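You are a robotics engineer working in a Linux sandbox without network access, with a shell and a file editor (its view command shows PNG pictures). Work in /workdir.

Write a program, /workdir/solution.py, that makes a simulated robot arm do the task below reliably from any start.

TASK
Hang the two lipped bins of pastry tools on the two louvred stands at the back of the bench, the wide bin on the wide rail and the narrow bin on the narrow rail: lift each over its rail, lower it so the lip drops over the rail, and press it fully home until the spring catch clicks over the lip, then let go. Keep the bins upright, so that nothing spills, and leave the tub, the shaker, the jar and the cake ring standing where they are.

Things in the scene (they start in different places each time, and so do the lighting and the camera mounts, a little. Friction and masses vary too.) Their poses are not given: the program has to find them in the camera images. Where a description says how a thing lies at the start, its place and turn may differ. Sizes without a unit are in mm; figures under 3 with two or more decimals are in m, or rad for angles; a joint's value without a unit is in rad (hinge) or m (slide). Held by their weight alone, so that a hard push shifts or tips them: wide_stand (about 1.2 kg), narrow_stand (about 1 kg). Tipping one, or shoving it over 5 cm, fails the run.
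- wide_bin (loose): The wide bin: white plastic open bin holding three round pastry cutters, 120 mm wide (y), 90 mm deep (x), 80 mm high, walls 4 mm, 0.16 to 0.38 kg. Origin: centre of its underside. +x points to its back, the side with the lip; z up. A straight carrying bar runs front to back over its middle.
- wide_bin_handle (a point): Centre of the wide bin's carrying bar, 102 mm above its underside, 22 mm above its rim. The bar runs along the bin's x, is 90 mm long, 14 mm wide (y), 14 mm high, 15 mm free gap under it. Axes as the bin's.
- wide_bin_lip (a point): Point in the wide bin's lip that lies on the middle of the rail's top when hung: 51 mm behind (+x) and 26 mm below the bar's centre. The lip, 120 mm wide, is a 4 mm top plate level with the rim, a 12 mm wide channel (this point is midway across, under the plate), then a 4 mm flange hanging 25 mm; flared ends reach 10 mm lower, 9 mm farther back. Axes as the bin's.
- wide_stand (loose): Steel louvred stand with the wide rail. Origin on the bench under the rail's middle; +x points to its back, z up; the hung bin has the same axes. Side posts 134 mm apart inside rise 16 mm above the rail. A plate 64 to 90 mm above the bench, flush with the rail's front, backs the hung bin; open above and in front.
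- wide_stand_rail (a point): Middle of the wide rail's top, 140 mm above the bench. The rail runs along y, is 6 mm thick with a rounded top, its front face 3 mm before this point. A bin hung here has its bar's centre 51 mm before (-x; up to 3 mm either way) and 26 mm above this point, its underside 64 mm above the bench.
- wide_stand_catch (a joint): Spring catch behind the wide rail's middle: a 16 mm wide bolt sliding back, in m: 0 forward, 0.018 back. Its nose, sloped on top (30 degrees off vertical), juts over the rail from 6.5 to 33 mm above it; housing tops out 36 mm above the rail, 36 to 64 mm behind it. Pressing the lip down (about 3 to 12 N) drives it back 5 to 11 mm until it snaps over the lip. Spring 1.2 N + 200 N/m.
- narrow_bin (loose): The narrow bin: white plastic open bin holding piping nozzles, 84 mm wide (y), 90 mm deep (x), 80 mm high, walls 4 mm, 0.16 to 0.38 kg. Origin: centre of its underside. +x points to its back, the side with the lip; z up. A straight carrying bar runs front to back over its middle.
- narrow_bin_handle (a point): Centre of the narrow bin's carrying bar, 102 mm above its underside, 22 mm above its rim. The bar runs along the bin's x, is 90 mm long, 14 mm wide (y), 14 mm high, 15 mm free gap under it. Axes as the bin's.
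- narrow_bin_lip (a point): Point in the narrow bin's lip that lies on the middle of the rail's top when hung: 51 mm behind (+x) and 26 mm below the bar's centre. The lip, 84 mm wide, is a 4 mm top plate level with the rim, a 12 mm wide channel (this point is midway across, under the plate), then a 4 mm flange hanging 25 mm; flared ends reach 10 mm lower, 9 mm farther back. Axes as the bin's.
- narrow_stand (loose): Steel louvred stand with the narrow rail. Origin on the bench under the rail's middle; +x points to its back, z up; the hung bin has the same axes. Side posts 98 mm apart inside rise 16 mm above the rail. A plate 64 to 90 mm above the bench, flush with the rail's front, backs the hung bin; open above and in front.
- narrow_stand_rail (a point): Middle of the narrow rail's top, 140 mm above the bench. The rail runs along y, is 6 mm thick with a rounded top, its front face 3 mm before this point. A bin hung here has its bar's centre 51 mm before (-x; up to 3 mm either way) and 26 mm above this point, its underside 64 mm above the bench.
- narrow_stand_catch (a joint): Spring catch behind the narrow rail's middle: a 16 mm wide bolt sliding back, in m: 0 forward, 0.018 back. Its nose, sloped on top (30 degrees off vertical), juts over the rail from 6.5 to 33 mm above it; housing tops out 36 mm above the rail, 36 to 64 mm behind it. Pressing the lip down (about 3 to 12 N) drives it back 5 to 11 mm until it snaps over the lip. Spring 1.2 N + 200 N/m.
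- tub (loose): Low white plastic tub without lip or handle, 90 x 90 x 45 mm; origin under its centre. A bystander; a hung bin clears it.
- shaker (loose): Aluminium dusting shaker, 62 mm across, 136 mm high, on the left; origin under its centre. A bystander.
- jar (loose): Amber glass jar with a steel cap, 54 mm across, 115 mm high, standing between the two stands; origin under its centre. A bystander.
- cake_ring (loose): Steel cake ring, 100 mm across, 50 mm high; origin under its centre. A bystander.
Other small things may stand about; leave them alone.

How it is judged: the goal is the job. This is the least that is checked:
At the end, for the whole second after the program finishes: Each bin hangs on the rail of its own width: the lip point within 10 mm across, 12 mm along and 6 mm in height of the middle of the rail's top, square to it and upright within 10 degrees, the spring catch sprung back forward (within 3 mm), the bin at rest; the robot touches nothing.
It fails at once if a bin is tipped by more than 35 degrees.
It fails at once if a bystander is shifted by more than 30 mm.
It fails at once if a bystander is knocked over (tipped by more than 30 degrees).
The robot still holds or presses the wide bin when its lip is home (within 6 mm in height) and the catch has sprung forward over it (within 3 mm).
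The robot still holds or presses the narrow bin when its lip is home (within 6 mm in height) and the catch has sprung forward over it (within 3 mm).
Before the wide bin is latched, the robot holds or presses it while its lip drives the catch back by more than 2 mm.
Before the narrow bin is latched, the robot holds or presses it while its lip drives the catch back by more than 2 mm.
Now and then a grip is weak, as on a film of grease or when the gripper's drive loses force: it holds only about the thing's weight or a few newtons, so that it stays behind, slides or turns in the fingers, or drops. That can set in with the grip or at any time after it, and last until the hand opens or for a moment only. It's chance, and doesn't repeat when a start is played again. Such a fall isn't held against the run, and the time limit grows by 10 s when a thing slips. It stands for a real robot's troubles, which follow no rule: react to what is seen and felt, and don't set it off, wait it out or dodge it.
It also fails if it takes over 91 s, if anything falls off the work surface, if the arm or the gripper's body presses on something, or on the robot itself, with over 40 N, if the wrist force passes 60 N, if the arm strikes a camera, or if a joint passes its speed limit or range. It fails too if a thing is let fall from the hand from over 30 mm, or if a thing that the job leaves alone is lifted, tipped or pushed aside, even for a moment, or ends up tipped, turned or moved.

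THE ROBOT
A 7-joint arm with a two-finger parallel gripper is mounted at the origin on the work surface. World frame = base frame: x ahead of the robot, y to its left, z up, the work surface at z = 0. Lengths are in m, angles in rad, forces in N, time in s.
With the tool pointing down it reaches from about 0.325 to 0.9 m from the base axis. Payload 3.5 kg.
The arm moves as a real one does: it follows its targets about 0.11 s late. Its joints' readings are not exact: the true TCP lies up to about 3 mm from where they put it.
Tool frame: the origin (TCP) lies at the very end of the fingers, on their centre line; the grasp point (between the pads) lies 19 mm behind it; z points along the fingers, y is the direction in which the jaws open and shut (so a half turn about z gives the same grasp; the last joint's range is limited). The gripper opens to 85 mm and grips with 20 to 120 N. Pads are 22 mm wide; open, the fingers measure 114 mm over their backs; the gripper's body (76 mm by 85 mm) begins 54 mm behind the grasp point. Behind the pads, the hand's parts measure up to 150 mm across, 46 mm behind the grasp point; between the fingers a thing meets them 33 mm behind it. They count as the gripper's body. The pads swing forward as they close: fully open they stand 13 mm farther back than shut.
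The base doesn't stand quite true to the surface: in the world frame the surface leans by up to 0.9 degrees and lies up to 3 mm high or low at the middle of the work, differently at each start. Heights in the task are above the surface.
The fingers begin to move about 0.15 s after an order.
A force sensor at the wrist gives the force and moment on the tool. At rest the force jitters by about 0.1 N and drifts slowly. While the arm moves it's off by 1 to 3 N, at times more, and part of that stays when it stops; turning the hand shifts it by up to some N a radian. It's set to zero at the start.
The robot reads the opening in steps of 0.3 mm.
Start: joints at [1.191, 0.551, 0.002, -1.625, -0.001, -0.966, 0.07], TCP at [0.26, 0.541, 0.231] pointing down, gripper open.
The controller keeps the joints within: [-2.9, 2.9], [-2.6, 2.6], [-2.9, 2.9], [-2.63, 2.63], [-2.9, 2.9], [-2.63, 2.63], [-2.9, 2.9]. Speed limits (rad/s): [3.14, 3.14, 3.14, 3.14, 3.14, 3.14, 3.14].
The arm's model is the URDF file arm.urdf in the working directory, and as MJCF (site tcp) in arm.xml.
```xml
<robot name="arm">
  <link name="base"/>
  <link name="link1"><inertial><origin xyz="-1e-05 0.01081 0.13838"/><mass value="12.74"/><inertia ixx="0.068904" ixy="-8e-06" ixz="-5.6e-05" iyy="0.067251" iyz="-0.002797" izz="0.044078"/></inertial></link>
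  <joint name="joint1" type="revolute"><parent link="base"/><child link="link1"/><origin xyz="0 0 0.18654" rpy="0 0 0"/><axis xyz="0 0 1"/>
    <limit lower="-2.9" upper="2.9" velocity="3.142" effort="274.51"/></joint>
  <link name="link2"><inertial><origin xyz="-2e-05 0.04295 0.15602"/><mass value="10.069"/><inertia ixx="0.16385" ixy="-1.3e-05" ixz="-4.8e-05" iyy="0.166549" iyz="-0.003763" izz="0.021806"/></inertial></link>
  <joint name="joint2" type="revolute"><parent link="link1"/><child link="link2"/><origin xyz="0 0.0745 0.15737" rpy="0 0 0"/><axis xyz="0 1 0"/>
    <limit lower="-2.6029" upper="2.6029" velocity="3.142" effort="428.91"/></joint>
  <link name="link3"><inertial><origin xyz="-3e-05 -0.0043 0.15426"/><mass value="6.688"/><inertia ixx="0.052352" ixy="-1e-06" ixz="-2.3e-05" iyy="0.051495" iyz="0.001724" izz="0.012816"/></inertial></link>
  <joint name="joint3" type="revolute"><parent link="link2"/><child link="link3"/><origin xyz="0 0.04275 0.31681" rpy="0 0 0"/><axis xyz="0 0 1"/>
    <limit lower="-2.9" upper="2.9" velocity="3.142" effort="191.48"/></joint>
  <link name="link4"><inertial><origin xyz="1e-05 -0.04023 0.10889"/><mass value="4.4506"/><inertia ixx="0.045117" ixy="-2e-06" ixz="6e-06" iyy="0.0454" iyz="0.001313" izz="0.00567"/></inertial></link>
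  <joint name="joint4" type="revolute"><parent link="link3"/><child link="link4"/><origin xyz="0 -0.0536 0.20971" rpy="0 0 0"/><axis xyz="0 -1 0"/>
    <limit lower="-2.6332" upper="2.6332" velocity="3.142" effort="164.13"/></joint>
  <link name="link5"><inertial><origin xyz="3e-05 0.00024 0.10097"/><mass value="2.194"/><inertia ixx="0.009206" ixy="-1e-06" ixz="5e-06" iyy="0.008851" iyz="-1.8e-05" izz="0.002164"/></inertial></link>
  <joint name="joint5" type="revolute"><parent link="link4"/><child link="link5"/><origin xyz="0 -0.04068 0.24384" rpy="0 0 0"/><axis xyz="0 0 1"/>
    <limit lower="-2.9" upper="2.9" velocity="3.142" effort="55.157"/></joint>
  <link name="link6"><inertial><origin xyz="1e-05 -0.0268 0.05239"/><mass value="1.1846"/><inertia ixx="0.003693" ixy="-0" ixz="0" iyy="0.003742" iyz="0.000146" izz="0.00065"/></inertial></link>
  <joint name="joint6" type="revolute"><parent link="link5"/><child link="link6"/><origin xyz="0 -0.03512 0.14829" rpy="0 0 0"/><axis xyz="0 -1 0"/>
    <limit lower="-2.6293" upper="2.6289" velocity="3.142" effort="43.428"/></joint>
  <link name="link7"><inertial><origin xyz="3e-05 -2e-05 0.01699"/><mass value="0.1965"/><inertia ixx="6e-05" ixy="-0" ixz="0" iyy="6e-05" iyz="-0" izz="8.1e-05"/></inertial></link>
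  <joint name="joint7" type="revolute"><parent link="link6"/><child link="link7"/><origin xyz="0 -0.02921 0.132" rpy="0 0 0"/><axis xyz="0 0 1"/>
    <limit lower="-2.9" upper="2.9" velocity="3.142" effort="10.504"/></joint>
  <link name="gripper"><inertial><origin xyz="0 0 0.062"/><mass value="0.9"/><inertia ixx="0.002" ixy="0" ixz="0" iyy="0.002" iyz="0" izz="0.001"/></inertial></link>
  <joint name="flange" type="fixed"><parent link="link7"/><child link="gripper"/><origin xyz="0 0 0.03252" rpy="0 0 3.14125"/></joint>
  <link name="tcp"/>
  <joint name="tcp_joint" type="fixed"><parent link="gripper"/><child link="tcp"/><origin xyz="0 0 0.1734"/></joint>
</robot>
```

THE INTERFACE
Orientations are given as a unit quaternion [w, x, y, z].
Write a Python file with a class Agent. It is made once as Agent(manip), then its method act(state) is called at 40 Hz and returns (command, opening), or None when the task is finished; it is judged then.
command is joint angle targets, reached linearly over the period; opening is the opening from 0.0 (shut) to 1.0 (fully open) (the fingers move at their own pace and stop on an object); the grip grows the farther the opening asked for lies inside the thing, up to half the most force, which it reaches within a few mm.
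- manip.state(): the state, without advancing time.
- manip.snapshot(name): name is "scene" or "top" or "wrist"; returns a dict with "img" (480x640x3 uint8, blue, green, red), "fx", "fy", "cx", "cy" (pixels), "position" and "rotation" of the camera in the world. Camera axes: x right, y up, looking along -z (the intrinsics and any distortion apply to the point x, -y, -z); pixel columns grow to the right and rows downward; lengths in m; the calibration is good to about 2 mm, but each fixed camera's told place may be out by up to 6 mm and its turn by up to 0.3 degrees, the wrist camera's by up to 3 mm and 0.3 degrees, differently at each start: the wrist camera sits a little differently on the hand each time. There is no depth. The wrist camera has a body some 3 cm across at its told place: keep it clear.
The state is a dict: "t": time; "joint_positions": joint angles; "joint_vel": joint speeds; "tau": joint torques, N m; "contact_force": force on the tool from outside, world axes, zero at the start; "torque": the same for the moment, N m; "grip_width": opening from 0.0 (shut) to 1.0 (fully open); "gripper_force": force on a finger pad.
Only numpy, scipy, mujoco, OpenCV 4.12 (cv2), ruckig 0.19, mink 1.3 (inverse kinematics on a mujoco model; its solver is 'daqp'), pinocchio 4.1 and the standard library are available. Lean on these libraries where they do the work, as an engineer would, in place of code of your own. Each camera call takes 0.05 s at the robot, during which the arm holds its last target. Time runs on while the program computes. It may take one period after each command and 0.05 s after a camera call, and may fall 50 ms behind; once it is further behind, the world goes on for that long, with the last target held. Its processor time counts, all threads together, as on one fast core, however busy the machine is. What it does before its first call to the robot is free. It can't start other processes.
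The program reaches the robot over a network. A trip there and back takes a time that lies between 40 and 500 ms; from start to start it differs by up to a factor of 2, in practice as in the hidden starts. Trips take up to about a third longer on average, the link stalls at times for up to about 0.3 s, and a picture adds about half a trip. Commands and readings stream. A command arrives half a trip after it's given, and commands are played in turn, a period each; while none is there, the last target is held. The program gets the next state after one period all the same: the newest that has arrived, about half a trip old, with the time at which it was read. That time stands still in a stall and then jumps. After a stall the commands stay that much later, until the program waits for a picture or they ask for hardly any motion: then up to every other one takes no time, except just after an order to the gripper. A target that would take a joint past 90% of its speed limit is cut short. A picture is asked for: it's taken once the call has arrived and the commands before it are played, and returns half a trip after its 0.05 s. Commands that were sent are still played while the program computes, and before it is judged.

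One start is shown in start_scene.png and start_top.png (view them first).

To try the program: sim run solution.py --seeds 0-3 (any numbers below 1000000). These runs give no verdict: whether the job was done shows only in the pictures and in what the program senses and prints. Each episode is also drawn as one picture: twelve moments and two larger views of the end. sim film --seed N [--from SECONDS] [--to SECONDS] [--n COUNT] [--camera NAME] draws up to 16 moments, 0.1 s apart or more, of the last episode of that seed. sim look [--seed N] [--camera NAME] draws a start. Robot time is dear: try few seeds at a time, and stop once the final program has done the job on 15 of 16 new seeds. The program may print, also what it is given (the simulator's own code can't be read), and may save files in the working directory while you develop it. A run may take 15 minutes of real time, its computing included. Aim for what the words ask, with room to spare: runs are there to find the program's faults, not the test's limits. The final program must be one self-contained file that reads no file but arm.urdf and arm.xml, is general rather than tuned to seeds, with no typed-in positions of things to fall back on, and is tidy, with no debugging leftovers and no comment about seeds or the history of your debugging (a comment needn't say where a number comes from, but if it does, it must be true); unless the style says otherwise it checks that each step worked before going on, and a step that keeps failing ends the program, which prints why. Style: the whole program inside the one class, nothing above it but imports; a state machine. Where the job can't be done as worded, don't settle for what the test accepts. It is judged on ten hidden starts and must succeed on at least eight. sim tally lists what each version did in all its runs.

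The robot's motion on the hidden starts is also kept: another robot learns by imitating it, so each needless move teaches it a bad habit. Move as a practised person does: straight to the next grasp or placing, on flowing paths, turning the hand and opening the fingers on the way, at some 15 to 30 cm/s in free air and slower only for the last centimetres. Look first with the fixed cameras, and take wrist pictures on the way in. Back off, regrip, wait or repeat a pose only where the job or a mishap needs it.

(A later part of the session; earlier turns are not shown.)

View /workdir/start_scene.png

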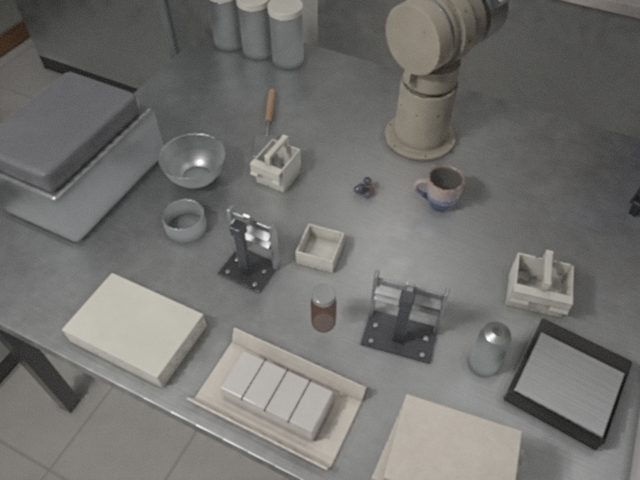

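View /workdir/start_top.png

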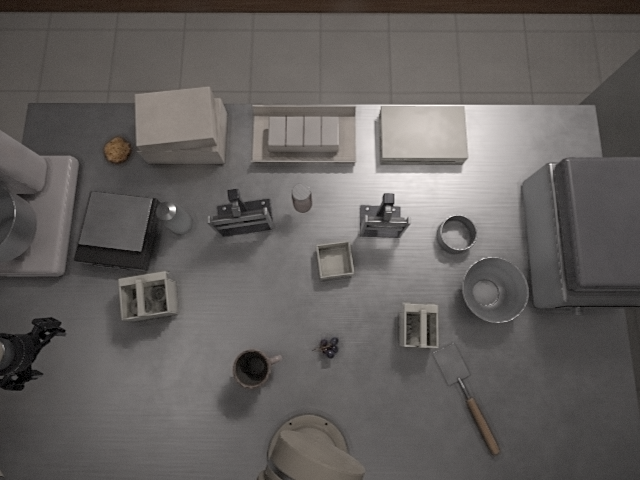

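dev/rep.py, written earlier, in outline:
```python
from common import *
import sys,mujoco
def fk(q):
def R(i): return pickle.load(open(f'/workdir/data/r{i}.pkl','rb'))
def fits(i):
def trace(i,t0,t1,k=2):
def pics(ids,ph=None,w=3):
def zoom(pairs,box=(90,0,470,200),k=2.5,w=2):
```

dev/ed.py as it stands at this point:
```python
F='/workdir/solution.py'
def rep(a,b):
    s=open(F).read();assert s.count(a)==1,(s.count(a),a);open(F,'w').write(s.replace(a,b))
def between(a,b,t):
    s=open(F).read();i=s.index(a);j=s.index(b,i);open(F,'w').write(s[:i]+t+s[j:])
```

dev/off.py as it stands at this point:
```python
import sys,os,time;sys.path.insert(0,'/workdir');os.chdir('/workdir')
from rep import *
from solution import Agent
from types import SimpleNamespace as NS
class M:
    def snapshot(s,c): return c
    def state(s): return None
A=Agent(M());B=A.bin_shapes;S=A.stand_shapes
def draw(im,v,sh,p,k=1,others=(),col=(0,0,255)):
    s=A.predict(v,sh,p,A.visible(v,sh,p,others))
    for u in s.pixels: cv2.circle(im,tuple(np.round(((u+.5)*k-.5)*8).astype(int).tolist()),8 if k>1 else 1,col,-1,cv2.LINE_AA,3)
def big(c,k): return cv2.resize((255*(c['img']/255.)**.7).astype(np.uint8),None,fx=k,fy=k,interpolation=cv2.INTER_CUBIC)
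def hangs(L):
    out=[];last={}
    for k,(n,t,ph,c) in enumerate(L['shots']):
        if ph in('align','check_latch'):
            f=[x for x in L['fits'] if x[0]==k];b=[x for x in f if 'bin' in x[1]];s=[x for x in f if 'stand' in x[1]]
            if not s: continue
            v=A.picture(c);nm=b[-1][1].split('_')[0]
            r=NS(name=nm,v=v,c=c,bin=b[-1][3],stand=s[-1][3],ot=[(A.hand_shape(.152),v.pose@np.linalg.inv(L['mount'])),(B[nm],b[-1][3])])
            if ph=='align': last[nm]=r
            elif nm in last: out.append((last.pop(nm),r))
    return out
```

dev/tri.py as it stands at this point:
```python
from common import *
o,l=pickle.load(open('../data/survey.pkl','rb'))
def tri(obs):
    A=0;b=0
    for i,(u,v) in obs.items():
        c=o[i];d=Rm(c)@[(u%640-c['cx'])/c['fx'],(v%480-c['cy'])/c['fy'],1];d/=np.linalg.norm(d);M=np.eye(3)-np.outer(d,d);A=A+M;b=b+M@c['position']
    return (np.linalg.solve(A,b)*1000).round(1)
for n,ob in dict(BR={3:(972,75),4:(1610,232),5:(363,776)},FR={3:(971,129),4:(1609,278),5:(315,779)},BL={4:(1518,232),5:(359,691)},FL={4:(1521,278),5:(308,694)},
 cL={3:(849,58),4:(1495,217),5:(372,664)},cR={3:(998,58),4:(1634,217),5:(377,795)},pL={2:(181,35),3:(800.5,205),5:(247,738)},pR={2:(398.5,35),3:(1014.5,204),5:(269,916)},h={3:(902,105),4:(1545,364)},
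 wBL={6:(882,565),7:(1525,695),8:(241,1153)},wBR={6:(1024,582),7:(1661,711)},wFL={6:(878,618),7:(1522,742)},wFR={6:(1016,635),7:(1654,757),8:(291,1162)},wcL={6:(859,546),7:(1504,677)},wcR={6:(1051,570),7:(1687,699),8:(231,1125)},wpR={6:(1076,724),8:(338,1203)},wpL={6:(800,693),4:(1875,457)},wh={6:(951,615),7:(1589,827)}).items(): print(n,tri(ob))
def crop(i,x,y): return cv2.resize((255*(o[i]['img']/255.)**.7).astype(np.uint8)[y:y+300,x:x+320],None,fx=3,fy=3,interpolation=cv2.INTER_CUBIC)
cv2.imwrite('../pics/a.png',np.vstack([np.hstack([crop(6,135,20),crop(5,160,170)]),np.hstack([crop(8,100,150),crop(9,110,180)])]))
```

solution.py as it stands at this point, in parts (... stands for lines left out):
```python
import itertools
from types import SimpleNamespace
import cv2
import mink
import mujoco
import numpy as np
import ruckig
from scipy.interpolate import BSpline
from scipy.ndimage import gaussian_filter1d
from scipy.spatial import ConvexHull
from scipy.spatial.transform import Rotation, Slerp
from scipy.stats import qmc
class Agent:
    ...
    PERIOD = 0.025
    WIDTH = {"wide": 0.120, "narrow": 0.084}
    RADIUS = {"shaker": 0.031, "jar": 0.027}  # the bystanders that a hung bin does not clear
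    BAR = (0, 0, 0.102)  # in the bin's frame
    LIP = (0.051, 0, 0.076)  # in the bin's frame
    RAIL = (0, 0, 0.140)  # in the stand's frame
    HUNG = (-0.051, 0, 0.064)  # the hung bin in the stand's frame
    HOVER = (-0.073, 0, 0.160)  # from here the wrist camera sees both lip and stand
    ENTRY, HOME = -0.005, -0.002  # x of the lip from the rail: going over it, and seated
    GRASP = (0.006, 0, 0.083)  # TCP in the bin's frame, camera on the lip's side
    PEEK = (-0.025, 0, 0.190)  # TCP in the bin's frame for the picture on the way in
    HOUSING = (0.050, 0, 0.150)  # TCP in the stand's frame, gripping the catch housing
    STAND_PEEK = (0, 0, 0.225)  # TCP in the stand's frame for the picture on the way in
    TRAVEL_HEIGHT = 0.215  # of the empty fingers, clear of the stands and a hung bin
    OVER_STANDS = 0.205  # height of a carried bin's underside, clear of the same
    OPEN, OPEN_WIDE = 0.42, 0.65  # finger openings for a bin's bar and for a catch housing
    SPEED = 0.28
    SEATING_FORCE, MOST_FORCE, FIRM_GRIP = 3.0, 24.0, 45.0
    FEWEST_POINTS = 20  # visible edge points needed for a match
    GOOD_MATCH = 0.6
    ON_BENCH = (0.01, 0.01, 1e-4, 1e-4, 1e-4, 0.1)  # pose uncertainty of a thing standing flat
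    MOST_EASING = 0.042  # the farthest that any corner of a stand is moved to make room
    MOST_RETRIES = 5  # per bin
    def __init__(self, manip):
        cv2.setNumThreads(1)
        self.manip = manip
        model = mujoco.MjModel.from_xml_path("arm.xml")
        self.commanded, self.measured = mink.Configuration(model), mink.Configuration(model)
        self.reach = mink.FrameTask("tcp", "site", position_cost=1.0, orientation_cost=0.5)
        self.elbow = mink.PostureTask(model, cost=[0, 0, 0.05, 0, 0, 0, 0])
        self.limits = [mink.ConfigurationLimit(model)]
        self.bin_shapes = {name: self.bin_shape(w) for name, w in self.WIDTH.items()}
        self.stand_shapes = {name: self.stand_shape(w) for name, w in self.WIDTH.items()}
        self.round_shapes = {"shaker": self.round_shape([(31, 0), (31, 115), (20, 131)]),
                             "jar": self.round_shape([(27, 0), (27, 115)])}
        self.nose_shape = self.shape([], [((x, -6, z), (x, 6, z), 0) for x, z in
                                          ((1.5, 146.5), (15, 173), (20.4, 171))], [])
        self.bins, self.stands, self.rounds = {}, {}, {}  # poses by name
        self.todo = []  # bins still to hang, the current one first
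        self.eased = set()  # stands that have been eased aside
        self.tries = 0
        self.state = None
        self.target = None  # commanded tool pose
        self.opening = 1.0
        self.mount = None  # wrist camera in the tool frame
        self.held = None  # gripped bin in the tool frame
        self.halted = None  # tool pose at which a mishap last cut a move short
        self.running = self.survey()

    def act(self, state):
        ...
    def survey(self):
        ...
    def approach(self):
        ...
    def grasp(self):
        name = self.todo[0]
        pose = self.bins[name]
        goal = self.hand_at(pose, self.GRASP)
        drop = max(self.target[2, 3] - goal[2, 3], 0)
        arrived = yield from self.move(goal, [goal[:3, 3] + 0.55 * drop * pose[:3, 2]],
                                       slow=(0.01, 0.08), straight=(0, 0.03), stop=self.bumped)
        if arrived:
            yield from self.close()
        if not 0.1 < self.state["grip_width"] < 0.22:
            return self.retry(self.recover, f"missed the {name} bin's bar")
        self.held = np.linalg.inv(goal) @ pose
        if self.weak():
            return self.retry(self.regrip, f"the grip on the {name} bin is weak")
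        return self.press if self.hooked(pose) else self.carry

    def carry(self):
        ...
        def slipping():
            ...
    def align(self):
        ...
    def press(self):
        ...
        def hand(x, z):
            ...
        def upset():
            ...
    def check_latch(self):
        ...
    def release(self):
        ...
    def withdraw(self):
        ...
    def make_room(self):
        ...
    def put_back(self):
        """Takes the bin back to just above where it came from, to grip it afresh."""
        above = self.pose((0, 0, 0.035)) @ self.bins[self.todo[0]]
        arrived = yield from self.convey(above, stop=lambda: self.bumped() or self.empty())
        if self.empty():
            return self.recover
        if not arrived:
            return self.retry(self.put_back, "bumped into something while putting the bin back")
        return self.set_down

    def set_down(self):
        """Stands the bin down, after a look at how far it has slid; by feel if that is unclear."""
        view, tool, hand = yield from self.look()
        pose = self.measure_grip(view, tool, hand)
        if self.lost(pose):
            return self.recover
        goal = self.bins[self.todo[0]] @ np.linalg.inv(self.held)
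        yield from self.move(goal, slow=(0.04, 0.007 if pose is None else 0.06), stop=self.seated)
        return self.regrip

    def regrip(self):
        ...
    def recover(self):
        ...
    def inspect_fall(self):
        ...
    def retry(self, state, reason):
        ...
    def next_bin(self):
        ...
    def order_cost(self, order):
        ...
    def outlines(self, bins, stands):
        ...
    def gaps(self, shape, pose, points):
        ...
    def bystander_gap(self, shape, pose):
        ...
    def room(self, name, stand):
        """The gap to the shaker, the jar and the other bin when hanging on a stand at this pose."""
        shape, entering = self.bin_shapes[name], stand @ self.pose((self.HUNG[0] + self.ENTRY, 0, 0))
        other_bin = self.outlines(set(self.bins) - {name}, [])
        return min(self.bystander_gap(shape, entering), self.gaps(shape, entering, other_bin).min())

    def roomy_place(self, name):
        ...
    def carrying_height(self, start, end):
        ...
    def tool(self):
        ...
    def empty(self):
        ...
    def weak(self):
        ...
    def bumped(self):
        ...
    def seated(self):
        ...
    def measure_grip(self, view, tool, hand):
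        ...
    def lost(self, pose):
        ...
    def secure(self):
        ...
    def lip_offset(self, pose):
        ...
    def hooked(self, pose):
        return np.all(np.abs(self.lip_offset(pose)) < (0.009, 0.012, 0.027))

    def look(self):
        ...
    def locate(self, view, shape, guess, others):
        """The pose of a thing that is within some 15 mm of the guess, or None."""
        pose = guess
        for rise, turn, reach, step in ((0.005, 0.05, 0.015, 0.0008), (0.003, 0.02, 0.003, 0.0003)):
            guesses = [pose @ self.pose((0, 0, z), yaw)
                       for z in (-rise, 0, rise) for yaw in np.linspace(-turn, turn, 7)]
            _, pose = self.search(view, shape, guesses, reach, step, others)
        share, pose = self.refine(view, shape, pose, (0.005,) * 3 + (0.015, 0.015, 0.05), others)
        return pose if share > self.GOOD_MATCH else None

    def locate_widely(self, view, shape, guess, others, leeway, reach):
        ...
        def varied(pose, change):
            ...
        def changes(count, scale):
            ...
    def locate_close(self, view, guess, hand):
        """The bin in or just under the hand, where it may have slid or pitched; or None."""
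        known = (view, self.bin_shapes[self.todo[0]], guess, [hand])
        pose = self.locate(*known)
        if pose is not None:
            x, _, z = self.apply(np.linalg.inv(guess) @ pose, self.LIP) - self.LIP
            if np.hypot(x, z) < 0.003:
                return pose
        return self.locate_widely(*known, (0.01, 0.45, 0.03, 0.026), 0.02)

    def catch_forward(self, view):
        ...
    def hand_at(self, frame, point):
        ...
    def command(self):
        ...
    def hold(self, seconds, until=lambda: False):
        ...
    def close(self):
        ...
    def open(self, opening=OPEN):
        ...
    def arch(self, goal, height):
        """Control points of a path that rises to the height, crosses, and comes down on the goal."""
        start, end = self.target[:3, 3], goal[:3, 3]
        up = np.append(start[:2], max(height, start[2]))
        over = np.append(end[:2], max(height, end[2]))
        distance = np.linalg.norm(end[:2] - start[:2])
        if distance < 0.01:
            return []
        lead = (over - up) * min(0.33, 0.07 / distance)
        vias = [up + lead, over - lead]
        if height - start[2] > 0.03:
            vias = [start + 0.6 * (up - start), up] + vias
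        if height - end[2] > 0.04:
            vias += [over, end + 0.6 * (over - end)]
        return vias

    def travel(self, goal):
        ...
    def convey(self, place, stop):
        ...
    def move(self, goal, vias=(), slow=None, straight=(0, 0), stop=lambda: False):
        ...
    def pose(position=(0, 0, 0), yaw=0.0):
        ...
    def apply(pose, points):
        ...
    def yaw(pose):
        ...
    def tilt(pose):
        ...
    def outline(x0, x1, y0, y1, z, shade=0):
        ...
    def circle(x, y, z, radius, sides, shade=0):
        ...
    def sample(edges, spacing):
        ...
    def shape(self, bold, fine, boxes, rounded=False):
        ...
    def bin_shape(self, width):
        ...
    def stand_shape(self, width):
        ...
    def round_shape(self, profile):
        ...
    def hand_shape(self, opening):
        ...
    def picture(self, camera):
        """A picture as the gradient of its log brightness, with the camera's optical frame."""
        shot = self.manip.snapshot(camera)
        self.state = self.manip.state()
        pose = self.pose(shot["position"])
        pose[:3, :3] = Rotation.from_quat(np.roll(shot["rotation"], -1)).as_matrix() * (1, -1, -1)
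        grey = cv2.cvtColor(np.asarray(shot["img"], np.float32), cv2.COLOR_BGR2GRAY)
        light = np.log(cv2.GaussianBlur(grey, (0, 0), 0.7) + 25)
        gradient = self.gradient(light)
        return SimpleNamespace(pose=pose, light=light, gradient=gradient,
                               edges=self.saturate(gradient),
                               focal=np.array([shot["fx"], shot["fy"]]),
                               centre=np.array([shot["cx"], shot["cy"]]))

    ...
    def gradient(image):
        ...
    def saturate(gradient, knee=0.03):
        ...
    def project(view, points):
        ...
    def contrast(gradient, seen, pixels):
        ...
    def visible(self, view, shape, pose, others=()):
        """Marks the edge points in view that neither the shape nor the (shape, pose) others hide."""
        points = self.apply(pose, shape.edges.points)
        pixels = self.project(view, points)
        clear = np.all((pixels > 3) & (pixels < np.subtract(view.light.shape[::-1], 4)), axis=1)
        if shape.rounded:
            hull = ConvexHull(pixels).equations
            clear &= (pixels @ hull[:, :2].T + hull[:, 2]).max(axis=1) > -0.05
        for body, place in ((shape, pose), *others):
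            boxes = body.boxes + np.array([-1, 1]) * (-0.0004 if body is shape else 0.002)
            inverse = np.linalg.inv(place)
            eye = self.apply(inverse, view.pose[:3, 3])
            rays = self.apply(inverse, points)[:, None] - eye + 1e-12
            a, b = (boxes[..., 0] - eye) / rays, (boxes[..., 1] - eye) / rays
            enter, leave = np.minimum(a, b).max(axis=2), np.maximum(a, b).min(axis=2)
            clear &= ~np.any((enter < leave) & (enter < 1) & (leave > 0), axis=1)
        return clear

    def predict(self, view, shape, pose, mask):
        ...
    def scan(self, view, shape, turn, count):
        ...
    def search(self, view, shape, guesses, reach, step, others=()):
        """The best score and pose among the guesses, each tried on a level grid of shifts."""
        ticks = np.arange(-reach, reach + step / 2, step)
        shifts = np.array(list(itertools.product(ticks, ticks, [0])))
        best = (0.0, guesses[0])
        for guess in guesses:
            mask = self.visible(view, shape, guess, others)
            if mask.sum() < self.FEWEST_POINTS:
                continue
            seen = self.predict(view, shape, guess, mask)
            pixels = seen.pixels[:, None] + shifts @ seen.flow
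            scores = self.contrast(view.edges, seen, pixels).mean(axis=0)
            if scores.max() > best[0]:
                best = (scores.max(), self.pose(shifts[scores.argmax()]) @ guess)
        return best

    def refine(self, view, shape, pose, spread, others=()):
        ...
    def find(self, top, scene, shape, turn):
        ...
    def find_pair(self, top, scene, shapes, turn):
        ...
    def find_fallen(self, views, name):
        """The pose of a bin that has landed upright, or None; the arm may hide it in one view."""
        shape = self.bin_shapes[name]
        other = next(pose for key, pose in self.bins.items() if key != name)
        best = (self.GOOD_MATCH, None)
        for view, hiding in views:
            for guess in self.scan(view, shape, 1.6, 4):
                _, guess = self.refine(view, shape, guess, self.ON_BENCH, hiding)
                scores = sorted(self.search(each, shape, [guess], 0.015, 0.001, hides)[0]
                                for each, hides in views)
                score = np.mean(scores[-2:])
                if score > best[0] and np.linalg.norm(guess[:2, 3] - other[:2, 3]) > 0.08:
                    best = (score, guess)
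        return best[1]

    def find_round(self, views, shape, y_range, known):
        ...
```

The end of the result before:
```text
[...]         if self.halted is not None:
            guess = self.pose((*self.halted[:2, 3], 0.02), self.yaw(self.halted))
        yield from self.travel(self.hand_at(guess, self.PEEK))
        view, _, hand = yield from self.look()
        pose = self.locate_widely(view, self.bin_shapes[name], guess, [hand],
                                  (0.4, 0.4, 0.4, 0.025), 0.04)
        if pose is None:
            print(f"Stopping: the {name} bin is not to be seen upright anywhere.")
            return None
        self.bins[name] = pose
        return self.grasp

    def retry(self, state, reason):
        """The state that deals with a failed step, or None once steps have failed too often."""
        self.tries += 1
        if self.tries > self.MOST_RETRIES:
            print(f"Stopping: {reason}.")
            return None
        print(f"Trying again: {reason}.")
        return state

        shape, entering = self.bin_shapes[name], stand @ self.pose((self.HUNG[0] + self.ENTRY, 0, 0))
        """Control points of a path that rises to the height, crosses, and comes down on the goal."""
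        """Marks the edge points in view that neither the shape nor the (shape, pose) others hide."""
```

```bash
cd /workdir/dev; python -c "
from rep import *
fits(21);trace(21,25,33,10)
L=R(21);ims=[]
for k,(n,t,p,c) in enumerate(L['shots']):
    if n=='wrist' and 25<t<48:
        im=(255*(c['img']/255.)**.7).astype(np.uint8);cv2.putText(im,'%s %.1f'%(p,t),(5,30),0,1,(0,255,255),2);ims.append(cv2.resize(im,None,fx=.7,fy=.7))
cv2.imwrite('../pics/a.png',np.vstack([np.hstack(ims[j:j+3]) for j in (0,3,6)]))" | awk '!($1==21 && ($3<23 || $3>41 || $6<0.55))'
```

View /workdir/pics/a.png

```text
21 9 23.9 align narrow_bin 0.87 [572.3 228.6 160.2] [-0.2  0.5  9.6] bar in hand [-6.0  1.1 18.7] [-0.2  0.6  0.2]
21 9 23.9 align narrow_stand 0.86 [640.9 233.8   0.8] [-0.5  1.1  8.8] lip [-21.3   4.0  94.7] [ 0.3 -0.5  0.8]
21 10 26.1 check_latch narrow_bin 0.69 [583.9 223.8  74.3] [-0.8  0.3  8.8] bar in hand [-18.7   0.2  19.5] [-0.4  0.7  0.1]
21 10 26.1 check_latch narrow_bin 0.98 [609.1 229.5  74.0] [ -0.5 -15.2   8.8] bar in hand [-20.3   1.3  15.7] [ -0.0 -14.9   0.0]
21 10 26.1 check_latch narrow_bin 0.98 [609.1 229.5  74.0] [ -0.4 -15.2   8.8] bar in hand [-20.3   1.3  15.7] [  0.0 -14.9   0.0]
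21 10 26.1 check_latch narrow_bin 0.98 [609.2 229.4  74.0] [ -0.5 -15.3   8.8] bar in hand [-20.3   1.3  15.7] [ -0.1 -14.9   0.1]
21 10 26.1 check_latch narrow_bin 0.98 [609.0 229.4  74.0] [ -0.5 -15.2   8.8] bar in hand [-20.3   1.3  15.7] [ -0.1 -14.8   0.1]
21 10 26.1 check_latch narrow_bin 0.98 [609.2 229.4  74.0] [ -0.5 -15.3   8.8] bar in hand [-20.3   1.3  15.7] [ -0.1 -14.9   0.1]
21 10 26.1 check_latch narrow_bin 0.83 [598.0 227.1  69.3] [ 0.1 -9.4  8.5] bar in hand [-21.6  -0.2  13.2] [ 0.5 -9.1 -0.2]
21 10 26.1 check_latch narrow_stand 0.63 [643.5 233.8   1.3] [-0.8  0.8  8.9] lip [-10.2  -2.0  11.2] [  0.9 -10.2  -0.6]
21 11 27.9 regrip narrow_bin 0.65 [590.8 226.8  58.0] [-0.6 -3.3  8.6] bar in hand [-11.7   1.2  12.5] [-0.2 -3.9  0.1]
21 11 27.9 regrip narrow_bin 0.67 [593.1 227.1  57.1] [-0.6 -4.8  8.5] bar in hand [-12.1   1.3  11.4] [-0.2 -5.4 -0.0]
21 11 27.9 regrip narrow_bin 0.67 [593.1 227.2  57.1] [-0.6 -4.8  8.5] bar in hand [-12.0   1.3  11.4] [-0.2 -5.4 -0.0]
21 11 27.9 regrip narrow_bin 0.65 [590.8 226.8  58.0] [-0.6 -3.3  8.6] bar in hand [-11.7   1.2  12.5] [-0.2 -3.9  0.1]
21 11 27.9 regrip narrow_bin 0.67 [593.0 227.1  57.1] [-0.6 -4.7  8.5] bar in hand [-12.0   1.3  11.4] [-0.2 -5.3 -0.0]
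21 12 32.4 check_latch narrow_bin 0.66 [592.2 228.3  62.0] [-0.6  0.3  9.1] bar in hand [-6.4  1.4 19.9] [ 0.2 -0.4  0.1]
21 12 32.4 check_latch narrow_stand 0.84 [660.4 236.9   0.0] [-0.6  1.1  9.0] lip [-19.9   1.7  -2.7] [-0.0 -0.8  0.1]
21 13 33.6 set_down narrow_bin 0.90 [591.4 226.2  89.0] [-0.9  7.5  8.2] bar in hand [12.4  1.2 14.2] [-0.2 12.0  0.0]
21 13 33.6 set_down narrow_bin 0.90 [591.4 226.2  89.0] [-0.9  7.5  8.2] bar in hand [12.4  1.2 14.2] [-0.2 12.0 -0.0]
21 13 33.6 set_down narrow_bin 0.90 [591.4 226.2  89.0] [-0.9  7.5  8.2] bar in hand [12.3  1.2 14.2] [-0.2 12.0  0.0]
21 13 33.6 set_down narrow_bin 0.86 [591.4 226.2  89.1] [-0.9  7.5  8.2] bar in hand [12.4  1.2 14.2] [-0.2 12.1  0.0]
21 13 33.6 set_down narrow_bin 0.90 [591.4 226.2  89.0] [-0.9  7.5  8.2] bar in hand [12.4  1.2 14.2] [-0.2 12.0 -0.0]
21 13 33.6 set_down narrow_bin 0.88 [591.4 226.2  89.1] [-0.9  7.5  8.2] bar in hand [12.4  1.2 14.2] [-0.2 12.0  0.0]
21 14 36.3 regrip narrow_bin 0.89 [598.3 228.1  60.8] [-0.6 -4.8  8.4] bar in hand [17.3  1.3 15.5] [-0.3 12.2 -0.1]
21 14 36.3 regrip narrow_bin 0.89 [598.2 228.0  60.8] [-0.6 -4.6  8.4] bar in hand [17.4  1.3 15.5] [-0.3 12.4 -0.1]
21 14 36.3 regrip narrow_bin 0.90 [598.2 228.1  60.7] [-0.6 -4.7  8.4] bar in hand [17.4  1.3 15.5] [-0.3 12.3 -0.1]
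21 14 36.3 regrip narrow_bin 0.84 [600.7 228.7  59.6] [-0.6 -6.5  8.3] bar in hand [16.4  1.5 14.3] [-0.3 10.5 -0.2]
21 14 36.3 regrip narrow_bin 0.90 [598.2 228.1  60.8] [-0.6 -4.7  8.4] bar in hand [17.4  1.3 15.5] [-0.3 12.3 -0.1]
21 14 36.3 regrip narrow_bin 0.69 [576.5 225.5  58.5] [-0.4 -3.2  8.4] bar in hand [-1.6  1.5 19.1] [-0.1 13.8 -0.1]
21 15 40.2 align narrow_bin 0.71 [583.5 227.7 153.5] [-0.6  1.6  8.9] bar in hand [-11.2   1.3  12.1] [-0.1  0.4 -0.1]
21 15 40.2 align narrow_bin 0.88 [568.6 225.0 163.0] [-0.8 13.0  8.9] bar in hand [-6.4  1.3 19.1] [-0.3 11.8 -0.0]
21 15 40.2 align narrow_bin 0.87 [568.6 225.0 163.0] [-0.8 13.0  8.9] bar in hand [-6.4  1.3 19.1] [-0.3 11.8 -0.0]
21 15 40.2 align narrow_bin 0.87 [568.6 225.0 163.0] [-0.8 13.0  8.9] bar in hand [-6.4  1.3 19.1] [-0.3 11.8 -0.0]
21 15 40.2 align narrow_bin 0.88 [568.7 225.0 163.0] [-0.8 12.9  8.9] bar in hand [-6.4  1.3 19.1] [-0.3 11.7 -0.0]
21 15 40.2 align narrow_bin 0.88 [568.6 225.0 163.0] [-0.8 13.0  8.9] bar in hand [-6.4  1.3 19.2] [-0.3 11.8 -0.0]
21 15 40.2 align narrow_bin 0.88 [568.7 225.0 162.9] [-0.8 12.9  8.9] bar in hand [-6.4  1.3 19.1] [-0.3 11.7 -0.0]
25.02 press [595.0 227.3 186.3] [596.2 228.6 224.2] [ 1.6  0.3 -1.5] [-0.2 -0.8  0.0] 0.152 58.4
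25.25 press [596.0 227.4 174.6] [593.9 226.8 189.6] [ 0.4 -0.3 -3.5] [-0.3  0.1  0.1] 0.152 58.4
25.51 press [597.5 227.5 163.6] [595.3 227.5 178.1] [-0.9 -0.6 -1.4] [-0.5  4.2  0.1] 0.152 58.5
25.76 press [597.3 227.4 152.5] [598.0 228.3 166.6] [ 0.2  0.1 -0.3] [0.0 0.2 0.1] 0.252 0.0
26.00 press [597.3 227.3 147.3] [598.5 227.9 159.3] [-8.2 -0.2 36.7] [-0.6 15.1  0.4] 0.152 61.3
27.60 regrip [597.3 227.3 147.3] [597.1 227.2 146.9] [ 1.6 -0.4 -1.1] [-0.3 -4.4 -0.2] 0.152 58.6
27.85 regrip [597.3 227.3 147.3] [596.1 227.2 146.8] [-0.5 -0.1  0.2] [0.1 0.4 0.0] 0.280 0.0
29.37 grasp [595.5 227.5 146.2] [596.3 227.3 146.8] [-0.1 -0.2 -0.1] [0.1 0.2 0.1] 0.419 0.0
29.62 grasp [592.0 227.9 141.0] [596.9 226.6 144.5] [ 0.7 -0.3  0.3] [-0.1 -0.1  0.0] 0.419 0.0
29.87 grasp [592.0 227.9 140.3] [591.0 227.4 142.6] [-0.6  0.2  0.3] [-0.1  0.9  0.1] 0.419 0.0
30.11 grasp [592.0 227.9 140.3] [592.2 227.6 140.0] [-0.3 -0.5 -0.2] [-0.1  0.9  0.0] 0.415 0.0
30.38 press [592.1 227.9 140.4] [592.1 227.6 140.0] [-0.1 -1.4  1.2] [-1.9  0.7 -1.0] 0.152 58.8
30.60 press [595.3 228.3 143.2] [592.1 227.6 140.0] [ 0.3 -1.6  1.0] [-2.5 -0.0 -1.2] 0.152 58.8
30.82 press [598.6 228.8 146.2] [591.5 229.0 143.3] [-2.5  0.2  0.1] [0.5 2.3 0.2] 0.152 58.6
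31.11 press [598.7 228.8 146.3] [596.9 229.1 144.7] [-0.3 -0.2 -2.1] [ 0.2  0.7 -0.0] 0.152 58.4
31.38 press [598.7 228.8 146.3] [598.2 229.1 146.1] [-0.4 -0.2 -2.6] [ 0.1  0.4 -0.0] 0.152 58.4
31.62 press [598.7 228.8 145.9] [598.6 229.0 146.3] [-0.4 -0.1 -2.7] [0.0 0.4 0.1] 0.152 58.4
31.87 press [598.7 228.8 144.6] [598.6 229.0 146.3] [-0.2 -0.2 -2.6] [0.2 0.4 0.1] 0.152 58.4
32.09 press [598.7 228.7 143.5] [599.1 229.2 145.6] [-0.2 -0.2 -1.2] [0.4 0.2 0.1] 0.152 58.4
32.38 check_latch [598.7 228.7 143.4] [598.6 228.9 144.1] [-2.5  0.3  3.7] [0.9 4.5 0.4] 0.152 59.1
```

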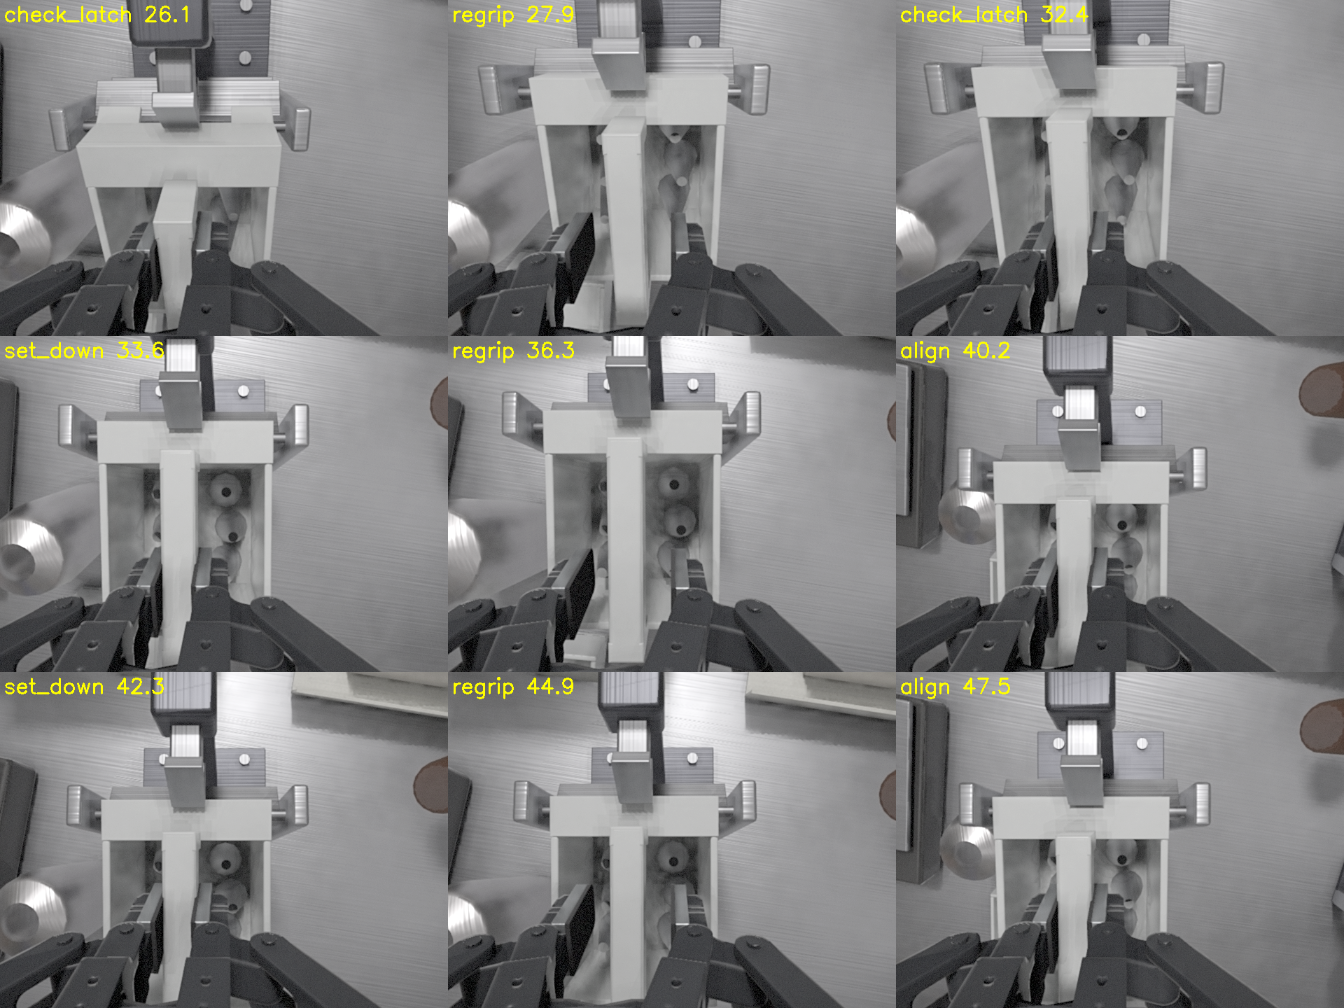

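```bash
cd /workdir/dev; export OMP_NUM_THREADS=1 OPENBLAS_NUM_THREADS=1
python - <<'E'
from ed import *
rep("(0.005, 0.05, 0.015, 0.0008)","(0.005, 0.05, 0.026, 0.0009)");rep("within some 15 mm","within some 25 mm")
rep("(0.01, 0.45, 0.03, 0.026), 0.02)","(0.01, 0.45, 0.03, 0.026), 0.035)")
rep("< (0.009, 0.012, 0.027)","< (0.012, 0.012, 0.027)")
rep("        return self.press if self.hooked(pose) else self.carry\n","        if self.hooked(pose):\n            return self.press\n        self.origin = pose\n        return self.carry\n")
rep("self.pose((0, 0, 0.035)) @ self.bins[self.todo[0]]","self.pose((0, 0, 0.035)) @ self.origin")
rep("goal = self.bins[self.todo[0]] @ np","goal = self.origin @ np")
rep("        self.halted = None  #","        self.origin = None  # where on the bench that bin was picked up\n        self.halted = None  #")
rep('''        shape, entering = self.bin_shapes[name], stand @''','''        shape = self.bin_shapes[name]
        entering = stand @''')
rep("Control points of a path that rises to the height, crosses, and comes down on the goal.","Vias of a path that rises to the height, crosses, and comes down on the goal.")
rep("Marks the edge points in view that neither the shape nor the (shape, pose) others hide.","Marks the edge points hidden neither by the shape nor by the (shape, pose) others.")
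E
cat > t10.py <<'E'
from off import *
L=R(21);A.todo=['narrow']
for k in (11,12):
    g=[f for f in L['fits'] if f[0]==k and 'bin' in f[1]][0][3] if k==12 else [f for f in L['fits'] if f[0]==10][1][3]
    v=A.picture(L['shots'][k][3]);h=(A.hand_shape(.152 if k==12 else .42),v.pose@np.linalg.inv(L['mount']));t=time.process_time();p=A.locate_close(v,g,h);print(k,p[:3,3]*1e3,eu(p),A.refine(v,B['narrow'],p,[1e-5]*6,[h])[0],time.process_time()-t)
for i in (21,16,10,1):
  l=R(i)['log'];w=[(round(Ro.from_matrix(a[1][:3,:3].T@b[1][:3,:3]).magnitude()*40,2),round(np.linalg.norm(a[1][:3,3]-b[1][:3,3])*40,2),round(b[0]['t'],1),b[2]) for a,b in zip(l,l[1:])];print(i,sorted(w)[-2:],max(x[1] for x in w))
  s=max(l,key=lambda x:abs(x[0]['joint_vel']).max());print(s[0]['t'],s[2],s[0]['joint_vel'],s[0]['joint_positions'])
bad=0;n=0
for i in list(range(1,19))+[23]:
    L=R(i)
    for k,nm,s,p,_ in L['fits']:
        ph=L['shots'][k][2]
        if s<.7 or ph not in('approach','align','check_latch') or i in(2,3,5,13,18): continue
        v=A.picture(L['shots'][k][3]);h=[(A.hand_shape(.152 if ph!='approach' else .5),v.pose@np.linalg.inv(L['mount']))];name=nm.split('_')[0]
        if 'stand' in nm: h.append((B[name],b))
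        else: b=p
        q=A.locate(v,(B if 'bin' in nm else S)[name],p@A.pose(np.random.uniform(-1,1,3)*[.008,.008,.004],np.random.uniform(-.03,.03)),h);n+=1;pt=A.LIP if 'bin' in nm else A.RAIL
        if q is None or np.linalg.norm(A.apply(q,pt)-A.apply(p,pt))>.001: print(i,ph,nm,None if q is None else (A.apply(q,pt)-A.apply(p,pt))*1e3)
print(n)
E
python t10.py
```

```text
11 [612.0 229.6  59.7] [-0.8 -4.1  8.6] 0.8214285714285714 1.689791949
12 [616.4 231.9  61.8] [-0.7 -2.3  9.1] 0.7909090909090909 1.3956807569999996
Traceback (most recent call last):
  File "/workdir/dev/t10.py", line 7, in <module>
    l=R(i)['log'];w=[(round(Ro.from_matrix(a[1][:3,:3].T@b[1][:3,:3]).magnitude()*40,2),round(np.linalg.norm(a[1][:3,3]-b[1][:3,3])*40,2),round(b[0]['t'],1),b[2]) for a,b in zip(l,l[1:])];print(i,sorted(w)[-2:],max(x[1] for x in w))
                                                                                                                                                                                                    ~~~~~~^^^
TypeError: '<' not supported between instances of 'NoneType' and 'str'
```

```bash
cd /workdir/dev; export OMP_NUM_THREADS=1 OPENBLAS_NUM_THREADS=1; sed -i 's/,b\[2\]) for/,str(b[2])) for/' t10.py; python t10.py
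```

```text
11 [612.0 229.6  59.7] [-0.8 -4.1  8.6] 0.8214285714285714 1.646971743
12 [616.4 231.9  61.8] [-0.7 -2.3  9.1] 0.7909090909090909 1.40321251
21 [(1.04, np.float64(0.09), 41.8, 'put_back'), (1.05, np.float64(0.1), 41.8, 'put_back')] 0.28
59.4333 regrip [-0.3  0.0 -0.0 -0.3 -2.8  0.4  2.5] [ 0.4  0.6  0.0 -2.1 -1.1 -0.1  1.3]
16 [(1.31, np.float64(0.25), 16.6, 'carry'), (1.31, np.float64(0.26), 12.8, 'approach')] 0.28
17.0 carry [ 0.5  0.0 -0.0  0.0 -0.0 -0.0  1.8] [ 0.1  0.4  0.0 -1.8 -0.0 -0.9 -0.1]
10 [(1.31, np.float64(0.25), 3.2, 'approach'), (1.31, np.float64(0.26), 3.2, 'approach')] 0.28
13.6167 carry [-0.4  0.4  0.0  0.6 -0.0 -0.2 -1.6] [ 0.4  0.4  0.0 -1.9 -0.0 -0.9  0.6]
1 [(1.31, np.float64(0.24), 14.0, 'carry'), (1.31, np.float64(0.24), 14.0, 'carry')] 0.28
14.25 carry [-0.3  0.3  0.0  0.4 -0.0 -0.2 -1.6] [ 0.7  0.4  0.0 -1.8  0.0 -0.9  0.7]
1 align narrow_bin None
6 align wide_bin [0.2 3.9 0.1]
134
```

```bash
cd /workdir/dev; export OMP_NUM_THREADS=1 OPENBLAS_NUM_THREADS=1
python - <<'E'
from ed import *
rep('''        gradient = self.gradient(light)
''','''        gradient = self.gradient(light)
        soft = self.saturate(cv2.GaussianBlur(gradient, (0, 0), 1.3), knee=0.015)
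''')
rep("edges=self.saturate(gradient),","edges=self.saturate(gradient), soft_edges=soft,")
rep('''            scores = self.contrast(view.edges, seen, pixels).mean(axis=0)
''','''            coarse = step * np.abs(seen.flow).max() > 1.5  # pixels from one shift to the next
            edges = view.soft_edges if coarse else view.edges
            scores = self.contrast(edges, seen, pixels).mean(axis=0)
''')
rep("(0.003, 0.02, 0.003, 0.0003)","(0.002, 0.02, 0.005, 0.0003)")
E
sed -i 's/^for i in (21,16,10,1):/for i in ():/' t10.py
(python t10.py >/tmp/a 2>&1 & python t10.py >/tmp/b 2>&1 & python t9.py held >/tmp/c 2>&1 & python t9.py loose >/tmp/d 2>&1; wait); cat /tmp/{a,b,c,d}
```

```text
11 [612.0 229.6  59.7] [-0.8 -4.1  8.6] 0.8214285714285714 1.966174855
12 [617.3 232.3  61.2] [-0.7 -3.2  8.8] 0.8090909090909091 1.5949317319999996
134
11 [612.0 229.6  59.7] [-0.8 -4.1  8.6] 0.8214285714285714 1.747793014
12 [617.3 232.3  61.2] [-0.7 -3.2  8.8] 0.8090909090909091 1.3982405880000002
134
9 ali 0.6mm 0.9° | 9 che 1.4mm 1.6° | 9 ali 0.5mm 0.8° | 9 che 1.4mm 2.2° | 10 ali 0.7mm 0.4° | 10 reg 0.1mm 0.0° | 10 ali 0.1mm 0.2° | 10 che 0.3mm 0.3° | 10 ali 0.1mm 0.2° | 10 che 0.4mm 0.5° | 11 ali 0.3mm 0.2° | 11 che 0.1mm 0.2° | 11 ali 0.2mm 0.3° | 11 che 0.1mm 0.2° | 12 ali 0.0mm 0.0° | 12 che 0.2mm 0.2° | 12 ali 0.1mm 0.1° | 12 che 0.2mm 0.3° | 13 rec 37.7mm 8.9° | 13 rec 70.6mm 2.2° | 13 rec 28.6mm 10.2° | 13 ali 0.3mm 0.5° | 13 che 0.4mm 0.7° | 13 ali 0.1mm 0.1° | 13 che 0.7mm 0.5° | 13 che 2.0mm 3.0° | 13 che 1.6mm 2.1° | 13 che 0.6mm 0.8° | 13 che 0.4mm 0.6° | 13 che 0.0mm 0.0° | 13 che 0.6mm 0.9° | 14 ali 0.4mm 0.5° | 14 che 0.1mm 0.1° | 14 ali 0.1mm 0.1° | 14 che 0.0mm 0.1° | 15 ali 0.1mm 0.1° | 15 che 0.1mm 0.1° | 15 ali 0.2mm 0.2° | 15 che 0.2mm 0.2° | 16 ali 1.2mm 1.6° | 16 che 0.0mm 0.1° | 16 ali 0.1mm 0.1° | 16 che 0.8mm 1.2° | 17 ali 0.0mm 0.0° | 17 che 1.0mm 1.2° | 17 ali 0.2mm 0.2° | 17 che 1.7mm 1.6° | 18 ali 0.0mm 0.0° | 18 che 0.1mm 0.1° | 18 ali 0.1mm 0.1°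 | 18 che 0.3mm 0.3° | 18 reg 1.7mm 3.4° | 18 che 2.1mm 3.3° | 18 rec 1.9mm 3.9° | 18 che 2.6mm 4.1° | 0.7862802120000012
9 app 9.0mm 12.3° | 9 app 0.4mm 0.3° | 10 app 11.1mm 2.2° | 10 app 0.0mm 0.1° | 11 app 0.0mm 0.1° | 11 app 0.1mm 0.2° | 12 app 0.2mm 0.3° | 12 app 0.1mm 0.1° | 13 app 0.1mm 0.0° | 13 app 0.0mm 0.1° | 13 app 0.0mm 0.1° | 14 app 0.2mm 0.1° | 14 app 0.1mm 0.2° | 15 app 0.1mm 0.2° | 15 app 0.7mm 1.5° | 16 app 0.0mm 0.0° | 16 app 0.0mm 0.0° | 17 app 0.1mm 0.1° | 17 app 0.1mm 0.2° | 18 app 0.1mm 0.1° | 18 app 0.1mm 0.2° | 4.250279086000006
```

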